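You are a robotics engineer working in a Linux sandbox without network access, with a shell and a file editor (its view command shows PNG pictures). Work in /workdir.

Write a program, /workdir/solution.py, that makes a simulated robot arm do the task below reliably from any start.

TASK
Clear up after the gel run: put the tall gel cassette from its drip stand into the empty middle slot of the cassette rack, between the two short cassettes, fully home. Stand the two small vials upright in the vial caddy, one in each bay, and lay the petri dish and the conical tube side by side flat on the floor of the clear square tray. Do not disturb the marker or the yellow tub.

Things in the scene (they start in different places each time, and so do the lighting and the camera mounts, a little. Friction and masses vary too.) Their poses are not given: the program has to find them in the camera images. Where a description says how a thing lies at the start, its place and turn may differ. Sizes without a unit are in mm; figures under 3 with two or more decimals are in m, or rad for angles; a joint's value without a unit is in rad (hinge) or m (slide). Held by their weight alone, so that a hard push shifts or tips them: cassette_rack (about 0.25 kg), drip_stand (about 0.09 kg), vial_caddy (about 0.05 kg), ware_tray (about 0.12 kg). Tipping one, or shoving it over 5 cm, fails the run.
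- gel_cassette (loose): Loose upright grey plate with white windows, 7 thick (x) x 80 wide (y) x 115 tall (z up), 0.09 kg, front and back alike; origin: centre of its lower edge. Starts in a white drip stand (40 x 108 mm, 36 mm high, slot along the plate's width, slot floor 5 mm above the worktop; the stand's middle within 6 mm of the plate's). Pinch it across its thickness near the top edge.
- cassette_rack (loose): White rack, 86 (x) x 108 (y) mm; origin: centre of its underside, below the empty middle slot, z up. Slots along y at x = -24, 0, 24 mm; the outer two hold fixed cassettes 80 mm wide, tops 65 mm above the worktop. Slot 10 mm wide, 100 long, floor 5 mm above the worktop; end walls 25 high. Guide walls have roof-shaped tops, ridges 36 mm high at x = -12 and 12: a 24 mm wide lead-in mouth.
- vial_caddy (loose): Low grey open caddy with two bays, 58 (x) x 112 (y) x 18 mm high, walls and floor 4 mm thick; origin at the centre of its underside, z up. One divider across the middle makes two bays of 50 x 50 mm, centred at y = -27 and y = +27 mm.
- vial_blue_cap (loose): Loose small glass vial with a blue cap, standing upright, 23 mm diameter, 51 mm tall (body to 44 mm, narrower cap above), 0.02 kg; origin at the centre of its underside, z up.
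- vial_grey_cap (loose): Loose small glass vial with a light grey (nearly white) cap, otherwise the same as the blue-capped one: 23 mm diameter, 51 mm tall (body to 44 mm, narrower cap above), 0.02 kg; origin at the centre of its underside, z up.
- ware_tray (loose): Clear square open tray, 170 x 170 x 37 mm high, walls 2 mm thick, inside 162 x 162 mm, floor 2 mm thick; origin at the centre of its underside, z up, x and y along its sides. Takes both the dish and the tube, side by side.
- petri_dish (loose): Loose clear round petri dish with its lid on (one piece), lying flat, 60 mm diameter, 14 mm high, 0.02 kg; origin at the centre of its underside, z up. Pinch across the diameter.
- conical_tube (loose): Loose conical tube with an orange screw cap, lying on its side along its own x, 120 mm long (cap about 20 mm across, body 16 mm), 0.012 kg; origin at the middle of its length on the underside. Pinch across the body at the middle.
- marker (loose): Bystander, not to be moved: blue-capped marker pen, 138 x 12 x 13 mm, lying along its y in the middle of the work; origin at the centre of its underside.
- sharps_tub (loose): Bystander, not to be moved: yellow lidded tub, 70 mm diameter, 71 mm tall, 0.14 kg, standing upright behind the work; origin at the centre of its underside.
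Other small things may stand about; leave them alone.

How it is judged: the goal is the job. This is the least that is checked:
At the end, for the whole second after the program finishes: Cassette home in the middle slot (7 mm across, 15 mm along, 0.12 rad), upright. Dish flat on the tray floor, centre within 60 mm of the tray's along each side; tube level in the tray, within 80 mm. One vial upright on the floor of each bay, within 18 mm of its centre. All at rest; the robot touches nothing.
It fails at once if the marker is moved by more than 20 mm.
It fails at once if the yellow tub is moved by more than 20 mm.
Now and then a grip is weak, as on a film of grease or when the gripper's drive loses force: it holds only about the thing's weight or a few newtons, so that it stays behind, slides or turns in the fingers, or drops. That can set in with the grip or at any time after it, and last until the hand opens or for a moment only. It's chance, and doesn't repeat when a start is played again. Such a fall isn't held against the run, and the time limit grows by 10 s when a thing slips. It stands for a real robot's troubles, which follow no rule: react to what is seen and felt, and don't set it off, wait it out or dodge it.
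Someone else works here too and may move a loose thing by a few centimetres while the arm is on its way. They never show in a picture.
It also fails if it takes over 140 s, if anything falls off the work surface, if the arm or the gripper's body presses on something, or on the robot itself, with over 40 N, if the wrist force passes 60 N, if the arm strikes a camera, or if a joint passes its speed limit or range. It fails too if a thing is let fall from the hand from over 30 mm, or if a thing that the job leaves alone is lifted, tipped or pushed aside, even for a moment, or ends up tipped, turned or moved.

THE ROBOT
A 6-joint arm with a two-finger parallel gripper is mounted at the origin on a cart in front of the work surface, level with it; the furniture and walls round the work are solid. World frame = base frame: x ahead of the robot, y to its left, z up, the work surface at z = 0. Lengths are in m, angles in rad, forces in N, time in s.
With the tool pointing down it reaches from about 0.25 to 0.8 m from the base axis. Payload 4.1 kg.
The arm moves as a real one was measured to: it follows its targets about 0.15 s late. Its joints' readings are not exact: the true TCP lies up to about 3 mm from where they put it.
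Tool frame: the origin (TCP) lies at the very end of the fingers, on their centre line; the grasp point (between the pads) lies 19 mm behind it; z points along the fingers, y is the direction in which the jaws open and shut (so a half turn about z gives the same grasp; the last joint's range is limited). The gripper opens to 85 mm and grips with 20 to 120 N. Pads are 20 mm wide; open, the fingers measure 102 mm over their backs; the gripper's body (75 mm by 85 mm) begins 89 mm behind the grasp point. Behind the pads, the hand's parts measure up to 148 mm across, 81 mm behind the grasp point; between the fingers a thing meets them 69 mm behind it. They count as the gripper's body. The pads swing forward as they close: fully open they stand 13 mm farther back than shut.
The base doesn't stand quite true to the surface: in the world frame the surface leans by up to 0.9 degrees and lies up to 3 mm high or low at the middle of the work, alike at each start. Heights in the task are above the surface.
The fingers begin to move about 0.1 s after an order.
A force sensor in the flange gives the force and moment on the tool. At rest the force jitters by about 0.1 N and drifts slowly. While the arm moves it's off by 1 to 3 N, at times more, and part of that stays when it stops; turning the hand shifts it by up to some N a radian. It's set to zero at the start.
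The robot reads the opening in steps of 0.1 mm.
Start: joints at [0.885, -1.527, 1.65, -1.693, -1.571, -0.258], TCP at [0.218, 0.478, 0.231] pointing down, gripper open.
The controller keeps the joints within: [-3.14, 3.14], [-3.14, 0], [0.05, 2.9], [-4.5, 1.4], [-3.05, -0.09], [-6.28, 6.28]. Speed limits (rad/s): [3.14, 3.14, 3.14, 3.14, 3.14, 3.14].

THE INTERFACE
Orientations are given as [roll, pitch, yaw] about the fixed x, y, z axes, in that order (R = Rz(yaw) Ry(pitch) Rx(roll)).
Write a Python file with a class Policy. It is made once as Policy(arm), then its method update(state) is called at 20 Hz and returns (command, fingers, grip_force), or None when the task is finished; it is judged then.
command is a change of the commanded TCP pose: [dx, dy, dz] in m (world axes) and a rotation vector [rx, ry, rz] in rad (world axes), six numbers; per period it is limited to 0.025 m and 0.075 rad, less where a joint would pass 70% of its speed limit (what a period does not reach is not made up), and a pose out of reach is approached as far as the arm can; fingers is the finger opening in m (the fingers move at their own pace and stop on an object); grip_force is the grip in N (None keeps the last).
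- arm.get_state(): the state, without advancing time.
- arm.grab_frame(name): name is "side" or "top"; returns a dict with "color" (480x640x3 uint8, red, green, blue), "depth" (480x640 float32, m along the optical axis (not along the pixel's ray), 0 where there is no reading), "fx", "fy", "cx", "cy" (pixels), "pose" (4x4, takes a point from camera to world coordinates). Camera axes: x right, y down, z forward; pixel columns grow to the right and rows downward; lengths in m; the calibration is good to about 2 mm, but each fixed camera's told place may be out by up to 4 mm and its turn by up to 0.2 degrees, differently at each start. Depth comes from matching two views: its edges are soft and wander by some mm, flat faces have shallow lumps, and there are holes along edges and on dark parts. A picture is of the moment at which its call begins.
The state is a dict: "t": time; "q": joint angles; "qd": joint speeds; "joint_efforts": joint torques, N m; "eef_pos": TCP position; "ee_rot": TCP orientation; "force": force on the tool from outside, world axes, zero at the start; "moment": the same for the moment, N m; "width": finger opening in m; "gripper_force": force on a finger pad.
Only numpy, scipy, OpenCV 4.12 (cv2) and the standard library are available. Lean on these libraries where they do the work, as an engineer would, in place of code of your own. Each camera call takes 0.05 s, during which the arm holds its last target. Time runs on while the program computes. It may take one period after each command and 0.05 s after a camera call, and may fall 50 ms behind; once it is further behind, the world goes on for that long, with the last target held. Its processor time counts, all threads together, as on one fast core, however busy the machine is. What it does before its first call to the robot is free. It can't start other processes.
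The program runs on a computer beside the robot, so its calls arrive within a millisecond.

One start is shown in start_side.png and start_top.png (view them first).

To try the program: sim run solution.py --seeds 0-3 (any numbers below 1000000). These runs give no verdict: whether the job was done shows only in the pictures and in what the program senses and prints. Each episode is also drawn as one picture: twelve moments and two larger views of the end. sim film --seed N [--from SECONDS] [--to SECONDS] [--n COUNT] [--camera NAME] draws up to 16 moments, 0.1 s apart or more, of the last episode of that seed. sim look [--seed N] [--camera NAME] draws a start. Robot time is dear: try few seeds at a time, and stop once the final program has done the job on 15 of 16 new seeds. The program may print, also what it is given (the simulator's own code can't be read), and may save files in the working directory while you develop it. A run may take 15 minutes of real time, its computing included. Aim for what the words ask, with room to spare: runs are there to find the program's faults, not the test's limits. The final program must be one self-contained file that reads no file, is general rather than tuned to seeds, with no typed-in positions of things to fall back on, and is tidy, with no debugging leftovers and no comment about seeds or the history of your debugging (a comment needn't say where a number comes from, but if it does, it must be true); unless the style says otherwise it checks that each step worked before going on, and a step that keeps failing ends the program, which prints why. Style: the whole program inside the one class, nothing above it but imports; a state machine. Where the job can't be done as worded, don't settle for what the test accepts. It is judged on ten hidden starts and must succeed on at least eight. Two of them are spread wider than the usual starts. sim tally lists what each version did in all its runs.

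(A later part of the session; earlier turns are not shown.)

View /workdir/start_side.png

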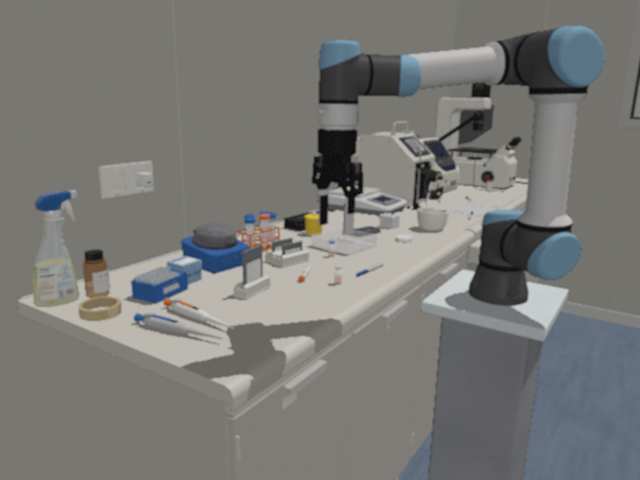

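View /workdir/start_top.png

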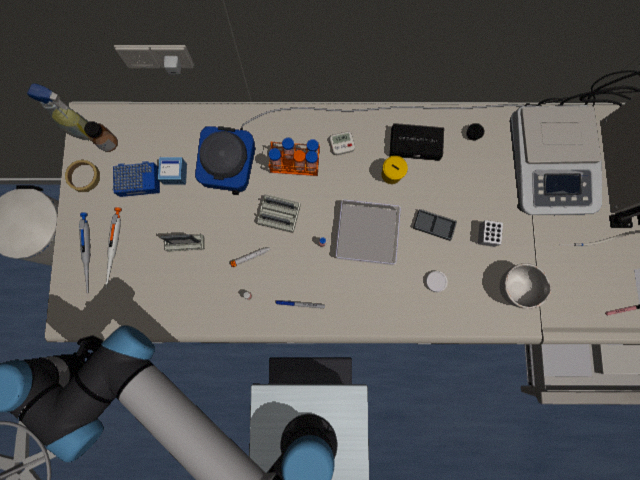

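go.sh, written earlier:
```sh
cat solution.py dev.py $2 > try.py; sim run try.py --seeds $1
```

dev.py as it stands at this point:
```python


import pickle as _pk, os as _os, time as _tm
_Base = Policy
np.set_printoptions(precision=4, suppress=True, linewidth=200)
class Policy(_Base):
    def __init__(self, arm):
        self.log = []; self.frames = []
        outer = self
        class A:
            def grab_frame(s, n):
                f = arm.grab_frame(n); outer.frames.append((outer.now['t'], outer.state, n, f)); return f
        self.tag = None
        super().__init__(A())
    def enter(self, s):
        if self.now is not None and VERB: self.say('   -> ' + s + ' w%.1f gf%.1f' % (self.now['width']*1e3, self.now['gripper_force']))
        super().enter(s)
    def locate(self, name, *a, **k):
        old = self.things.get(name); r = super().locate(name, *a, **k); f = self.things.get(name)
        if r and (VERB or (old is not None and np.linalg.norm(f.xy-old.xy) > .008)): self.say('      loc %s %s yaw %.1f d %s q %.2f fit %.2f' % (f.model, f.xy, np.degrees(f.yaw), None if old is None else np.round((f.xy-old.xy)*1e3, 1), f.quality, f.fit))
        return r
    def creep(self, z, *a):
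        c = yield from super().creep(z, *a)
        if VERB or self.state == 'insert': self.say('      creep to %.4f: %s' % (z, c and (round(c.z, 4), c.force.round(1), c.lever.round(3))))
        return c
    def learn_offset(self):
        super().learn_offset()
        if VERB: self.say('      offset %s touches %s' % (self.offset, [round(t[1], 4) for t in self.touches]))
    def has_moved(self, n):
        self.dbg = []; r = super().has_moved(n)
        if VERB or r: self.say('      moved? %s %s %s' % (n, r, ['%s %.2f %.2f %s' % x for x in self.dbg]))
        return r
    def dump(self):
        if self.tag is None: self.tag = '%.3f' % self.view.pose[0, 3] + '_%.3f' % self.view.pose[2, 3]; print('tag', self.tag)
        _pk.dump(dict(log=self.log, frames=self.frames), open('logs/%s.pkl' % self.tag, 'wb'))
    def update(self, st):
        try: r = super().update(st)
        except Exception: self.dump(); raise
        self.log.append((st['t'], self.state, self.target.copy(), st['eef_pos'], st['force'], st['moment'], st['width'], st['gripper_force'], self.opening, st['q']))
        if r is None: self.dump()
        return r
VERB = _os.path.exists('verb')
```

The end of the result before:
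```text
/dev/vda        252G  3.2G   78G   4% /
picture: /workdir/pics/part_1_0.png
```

```bash
cd /workdir; rm logs/*; python3 - <<'E'
d=open('dev.py').read()
d=d.replace("""        _pk.dump(dict(log=self.log, frames=self.frames), open('logs/%s.pkl' % self.tag, 'wb'))
""","""        _os.makedirs('logs/' + self.tag, exist_ok=True)
        for f in _os.listdir('logs/' + self.tag): _os.remove('logs/%s/%s' % (self.tag, f))
        _pk.dump(self.log, open('logs/%s/log.pkl' % self.tag, 'wb'))
        for i in range(0, len(self.frames), 20): _pk.dump(self.frames[i:i+20], open('logs/%s/f%03d.pkl' % (self.tag, i), 'wb'))
""")
open('dev.py','w').write(d)
E
cat > ld.py <<'E'
import pickle,glob,numpy as np,cv2
np.set_printoptions(precision=1,suppress=True,linewidth=200)
def load(tag):
    return pickle.load(open(f'logs/{tag}/log.pkl','rb')),sum([pickle.load(open(f,'rb')) for f in sorted(glob.glob(f'logs/{tag}/f*.pkl'))],[])
def show(log,a,b,k=1):
    for r in log[::k]:
        if a<=r[0]<=b: print('%.2f %-8s'%r[:2],r[2][:3]*1e3,r[3]*1e3,'F',r[4],'M',r[5]*100,'w %.1f gf %.1f'%(r[6]*1e3,r[7]))
def crop(f,p,R=30,z=4):
    c=(np.array(p)-f['pose'][:3,3])@f['pose'][:3,:3];u=c[0]/c[2]*f['fx']+f['cx'];v=c[1]/c[2]*f['fy']+f['cy']
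    return cv2.resize(cv2.getRectSubPix(f['color'],(2*R,2*R),(round(u)+.5,round(v)+.5)),None,fx=z,fy=z,interpolation=cv2.INTER_CUBIC)[...,::-1].copy()
def sheet(T,n,fn='a.png'):
    T=T+[T[0]*0]*(-len(T)%n);cv2.imwrite(fn,np.vstack([np.hstack(T[i:i+n]) for i in range(0,len(T),n)]))
def lab(im,t): return cv2.putText(im,t,(2,12),0,.45,(0,255,255),1)
E
cat > x1.py <<'E'
_B2=Policy
class Policy(_B2):
    HOME={"grey vial":"caddy","blue vial":"caddy"}
    def enter(self,s):
        if self.now is not None: self.arm.grab_frame('side')
        if s=='recover' or (s=='check' and self.job.name=='blue vial'): s='finish'
        if s=='check': s='choose'
        super().enter(s)
    def in_place(self,n): return n in getattr(self,'dn',[])
    def release(self):
        self.dn=getattr(self,'dn',[])+[self.job.name]
        return (yield from super().release())
E
bash go.sh 0-0 x1.py | cut -c1-170 | tail -n +12; python3 - <<'E'
from ld import *
log,fr=load('0.349_1.335')
T=[]
for t,s,n,f in fr:
    if n=='side':
        r=min(log,key=lambda r:abs(r[0]-t));T.append(lab(crop(f,r[3]),'%.1f %s'%(t,s)))
sheet(T,7)
for i,r in enumerate(log):
    if r[1]=='grip' and log[i-1][1]!='grip': show(log,r[0]+.2,r[0]+1.5)
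E
```

View /workdir/a.png

```text
       0.1 s        loc caddy [ 0.696  -0.1298] yaw 156.9 d None q 1.30 fit 0.46
       0.1 s     -> choose w85.4 gf0.0
       0.1 s     -> inspect w85.4 gf0.0
       2.1 s        loc grey vial [0.3881 0.2537] yaw 0.0 d [0.  0.2] q 1.64 fit 0.92
       2.1 s     -> reach w85.0 gf0.0
       4.0 s        moved? grey vial False ['side 0.48 0.48 [0 0]', 'top 0.15 0.31 [-18  17]']
       6.3 s        creep to 0.0305: None
       6.9 s     -> grip w60.0 gf0.0
       7.5 s     -> carry w20.4 gf26.5
      11.5 s        moved? caddy False ['side 0.94 0.94 [0 0]', 'top 0.37 0.37 [0 0]']
      11.5 s     -> set_down w20.4 gf26.3
      14.1 s        creep to 0.0156: (np.float64(0.024), array([-1.5,  1.1,  8.9]), array([-0.04 ,  0.024]))
      14.2 s     -> release w20.4 gf26.3
      15.7 s     -> choose w44.0 gf0.0
      15.7 s     -> inspect w44.0 gf0.0
      16.9 s        loc blue vial [ 0.3712 -0.3162] yaw 0.0 d [-0.3 -0.1] q 1.98 fit 0.89
      16.9 s     -> reach w44.0 gf0.0
      18.8 s        moved? blue vial False ['side 0.65 0.65 [0 0]', 'top 0.62 0.62 [0 0]']
      21.1 s        creep to 0.0350: None
      21.6 s     -> grip w60.0 gf0.0
      22.2 s     -> carry w20.4 gf26.3
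      25.5 s        moved? caddy False ['side 0.77 0.77 [0 0]', 'top -0.02 0.26 [-22   0]']
      25.5 s     -> set_down w20.4 gf26.0
      28.2 s        creep to 0.0151: (np.float64(0.0236), array([-1.5,  0.4,  8.2]), array([-0.054,  0.019]))
      28.3 s     -> release w20.4 gf26.1
      29.8 s     -> finish w44.0 gf0.0
      30.0 s  done: everything is in place
    tag 0.349_1.335
seed 0 drawn, picture: /workdir/pics/film_45_0.png
1 run
7.06 grip     [388.1 253.7  16.7] [388.1 253.7  16.8] F [0.4 0.2 0.1] M [ 0.8 -0.3 -0.8] w 54.1 gf 0.0
7.11 grip     [388.1 253.7  16.7] [388.1 253.7  16.8] F [0.1 0.3 0.1] M [ 0.1 -0.9 -0.3] w 46.6 gf 0.0
7.16 grip     [388.1 253.7  16.7] [388.1 253.7  16.7] F [0.4 0.3 0.3] M [ 1.  -0.8 -1.2] w 39.0 gf 0.0
7.21 grip     [388.1 253.7  16.7] [388.1 253.7  16.8] F [0.1 0.1 0.2] M [ 0.9 -1.2 -1.5] w 31.6 gf 0.0
7.26 grip     [388.1 253.7  16.7] [388.1 253.7  16.7] F [0.1 0.1 0.2] M [ 0.5 -0.4 -0.3] w 24.1 gf 0.0
7.31 grip     [388.1 253.7  16.7] [388.2 253.7  16.9] F [ 0.3 -0.   2.1] M [-5.5  6.6 -0.5] w 20.4 gf 26.5
7.36 grip     [388.1 253.7  16.7] [388.2 253.7  16.9] F [ 0.3 -0.3  2. ] M [-5.5  4.1 -0.3] w 20.4 gf 26.5
7.41 grip     [388.1 253.7  16.7] [388.2 253.7  16.9] F [-0.1 -0.3  2.2] M [-4.5  3.9 -0. ] w 20.4 gf 26.5
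7.46 carry    [388.1 253.7  18.3] [388.2 253.7  16.8] F [-0.  -0.1  2.2] M [-5.8  3.5  0.2] w 20.4 gf 26.5
7.56 carry    [388.1 253.7  22.7] [388.2 253.7  16.9] F [ 0.4 -0.3  1.7] M [-5.8  0.5  0.4] w 20.4 gf 26.5
7.61 carry    [388.1 253.7  29.9] [388.  253.7  17.1] F [ 0.4  0.  -0.8] M [-0.7 -2.3 -0.4] w 20.4 gf 26.3
7.66 carry    [388.1 253.7  39.1] [387.9 253.6  18.3] F [ 0.5  0.1 -1.3] M [ 0.2 -2.6 -1. ] w 20.4 gf 26.4
7.71 carry    [388.1 253.7  49.9] [387.8 253.6  21.3] F [ 0.3  0.4 -1.8] M [-0.4 -1.7 -0.5] w 20.4 gf 26.4
7.76 carry    [388.1 253.7  61.5] [387.8 253.6  26.4] F [ 0.4  0.4 -1.4] M [-0.9 -3.  -0.5] w 20.4 gf 26.4
7.81 carry    [388.1 253.7  73.1] [387.9 253.6  33.6] F [ 1.   0.2 -2. ] M [-0.7 -2.1 -0. ] w 20.4 gf 26.4
7.86 carry    [388.1 253.7  83.9] [388.  253.7  42.5] F [ 1.1 -0.  -0.5] M [-1.6 -3.   0.2] w 20.4 gf 26.4
7.91 carry    [388.1 253.7  93.2] [388.2 253.7  52.6] F [ 0.4  1.1 -0.4] M [-0.6 -3.3 -0.2] w 20.4 gf 26.3
7.96 carry    [388.1 253.7 100.3] [388.4 253.8  63.3] F [ 0.2  0.1 -0.7] M [-1.5 -1.6  0.3] w 20.4 gf 26.3
8.01 carry    [388.1 253.7 104.8] [388.5 253.8  73.9] F [ 0.2 -0.5 -0.5] M [-0.3 -1.5 -0.5] w 20.4 gf 26.3
8.06 carry    [388.1 253.7 106.3] [388.6 253.9  83.6] F [ 0.7  0.3 -0.5] M [ 0.1 -2.9 -0.4] w 20.4 gf 26.3
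8.11 carry    [388.3 253.3 106.3] [388.6 253.9  91.8] F [ 0.6 -0.2  0.7] M [-0.6 -2.6 -0.1] w 20.4 gf 26.3
8.16 carry    [389.1 252.2 106.3] [388.6 253.9  97.9] F [ 0.1 -0.2  0.4] M [-0.4 -2.6 -0.2] w 20.4 gf 26.3
8.21 carry    [390.4 250.5 106.3] [388.6 253.8 101.8] F [-0.3  0.4  0.8] M [0.7 0.7 0.8] w 20.4 gf 26.3
8.26 carry    [392.2 248.  106.3] [388.7 253.4 104. ] F [ 0.8  0.1 -0.1] M [ 2.2  0.9 -0. ] w 20.4 gf 26.3
8.31 carry    [394.5 244.8 106.3] [389.1 252.6 105.2] F [-0.1  0.2 -0.1] M [ 3.6  2.6 -0.6] w 20.4 gf 26.3
8.36 carry    [397.4 240.9 106.3] [390.  251.3 105.7] F [ 0.  -0.3 -0.3] M [4.3 2.4 0.3] w 20.4 gf 26.3
21.81 grip     [ 371.2 -316.2   21.2] [ 371.2 -316.2   21.2] F [-0.7  0.4 -0. ] M [0.6 3.4 0.4] w 54.1 gf 0.0
21.86 grip     [ 371.2 -316.2   21.2] [ 371.2 -316.1   21.2] F [-0.7  0.1  0. ] M [0.7 3.4 0.2] w 46.6 gf 0.0
21.91 grip     [ 371.2 -316.2   21.2] [ 371.2 -316.1   21.2] F [-0.7  0.4  0.1] M [ 1.7  3.9 -0.4] w 39.0 gf 0.0
21.96 grip     [ 371.2 -316.2   21.2] [ 371.1 -316.2   21.2] F [-0.4  0.6  0.1] M [ 1.   4.3 -0. ] w 31.6 gf 0.0
22.01 grip     [ 371.2 -316.2   21.2] [ 371.2 -316.1   21.2] F [-1.4  0.5  0.1] M [ 2.1 16.1 -0.1] w 24.1 gf 0.0
22.06 grip     [ 371.2 -316.2   21.2] [ 371.3 -316.3   21.4] F [-0.9  1.   3.3] M [15.9  9.6 -0.1] w 20.4 gf 26.3
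22.11 grip     [ 371.2 -316.2   21.2] [ 371.3 -316.3   21.4] F [-0.7  0.7  3. ] M [8.  4.2 0.6] w 20.4 gf 26.3
22.16 grip     [ 371.2 -316.2   21.2] [ 371.3 -316.3   21.4] F [-0.9  0.8  3.1] M [8.5 4.4 0.4] w 20.4 gf 26.3
22.21 carry    [ 371.2 -316.2   23. ] [ 371.3 -316.3   21.4] F [-0.6  0.5  3. ] M [ 8.1  4.4 -0.4] w 20.4 gf 26.3
22.31 carry    [ 371.2 -316.2   28.4] [ 371.3 -316.3   21.4] F [-0.7  0.5  2.5] M [ 4.8 -0.2  1. ] w 20.4 gf 26.3
22.36 carry    [ 371.2 -316.2   36.8] [ 371.2 -316.2   21.6] F [-1.   0.9 -0.5] M [ 2.2  3.3 -0.4] w 20.4 gf 26.1
22.41 carry    [ 371.2 -316.2   47.4] [ 371.  -316.    23.1] F [-0.6  0.4 -1.5] M [1.4 2.9 0.8] w 20.4 gf 26.0
22.46 carry    [ 371.2 -316.2   59.2] [ 371.  -315.9   26.7] F [-1.   0.9 -1.9] M [1.5 3.3 0.1] w 20.4 gf 26.0
22.51 carry    [ 371.2 -316.2   70.9] [ 371.  -315.9   32.7] F [-1.1  0.7 -1.4] M [1.1 3.7 0.5] w 20.4 gf 26.0
22.56 carry    [ 371.2 -316.2   81.5] [ 371.1 -316.    40.9] F [-0.9 -0.  -1.3] M [-0.1  3.5  0.3] w 20.4 gf 26.0
22.61 carry    [ 371.2 -316.2   89.9] [ 371.2 -316.2   50.6] F [-2.3  0.  -0.5] M [ 0.7  4.6 -0.7] w 20.4 gf 26.0
22.66 carry    [ 371.2 -316.2   95.3] [ 371.3 -316.4   61.2] F [-1.4  0.3 -0.1] M [-1.   3.2  0.8] w 20.4 gf 26.0
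22.71 carry    [ 371.2 -316.2   97.2] [ 371.4 -316.5   71.5] F [-0.2  0.4  0.2] M [-1.   2.8 -0.1] w 20.4 gf 26.0
22.76 carry    [ 371.6 -315.9   97.2] [ 371.5 -316.6   80.5] F [-1.5  0.4  1.3] M [0.1 3.7 0.7] w 20.4 gf 26.0
22.81 carry    [ 373.  -315.    97.2] [ 371.5 -316.6   87.5] F [-1.3  0.5  0.4] M [1.1 4.  0.1] w 20.4 gf 26.0
22.86 carry    [ 375.4 -313.5   97.2] [ 371.6 -316.5   92. ] F [-0.4  0.6  0.1] M [-0.8  6.3 -0.2] w 20.4 gf 26.0
22.91 carry    [ 378.6 -311.5   97.2] [ 371.9 -316.1   94.5] F [-1.5  0.3  0.4] M [-1.5  8.   0. ] w 20.4 gf 26.0
22.96 carry    [ 382.8 -308.9   97.2] [ 372.8 -315.4   95.8] F [-1.9  0.1 -0.5] M [-3.7  9.1  0.8] w 20.4 gf 26.0
23.01 carry    [ 387.8 -305.7   97.2] [ 374.5 -314.2   96.5] F [-2.2  0.2 -0.1] M [-3.4 11.6  1. ] w 20.4 gf 26.0
23.06 carry    [ 393.6 -302.    97.2] [ 377.  -312.6   96.8] F [-2.2 -0.7  0.2] M [-4.4 10.9  0.6] w 20.4 gf 26.0
23.11 carry    [ 400.3 -297.8   97.2] [ 380.3 -310.5   97. ] F [-2.1 -0.  -0.2] M [-4.  12.5  1.2] w 20.4 gf 26.0
```

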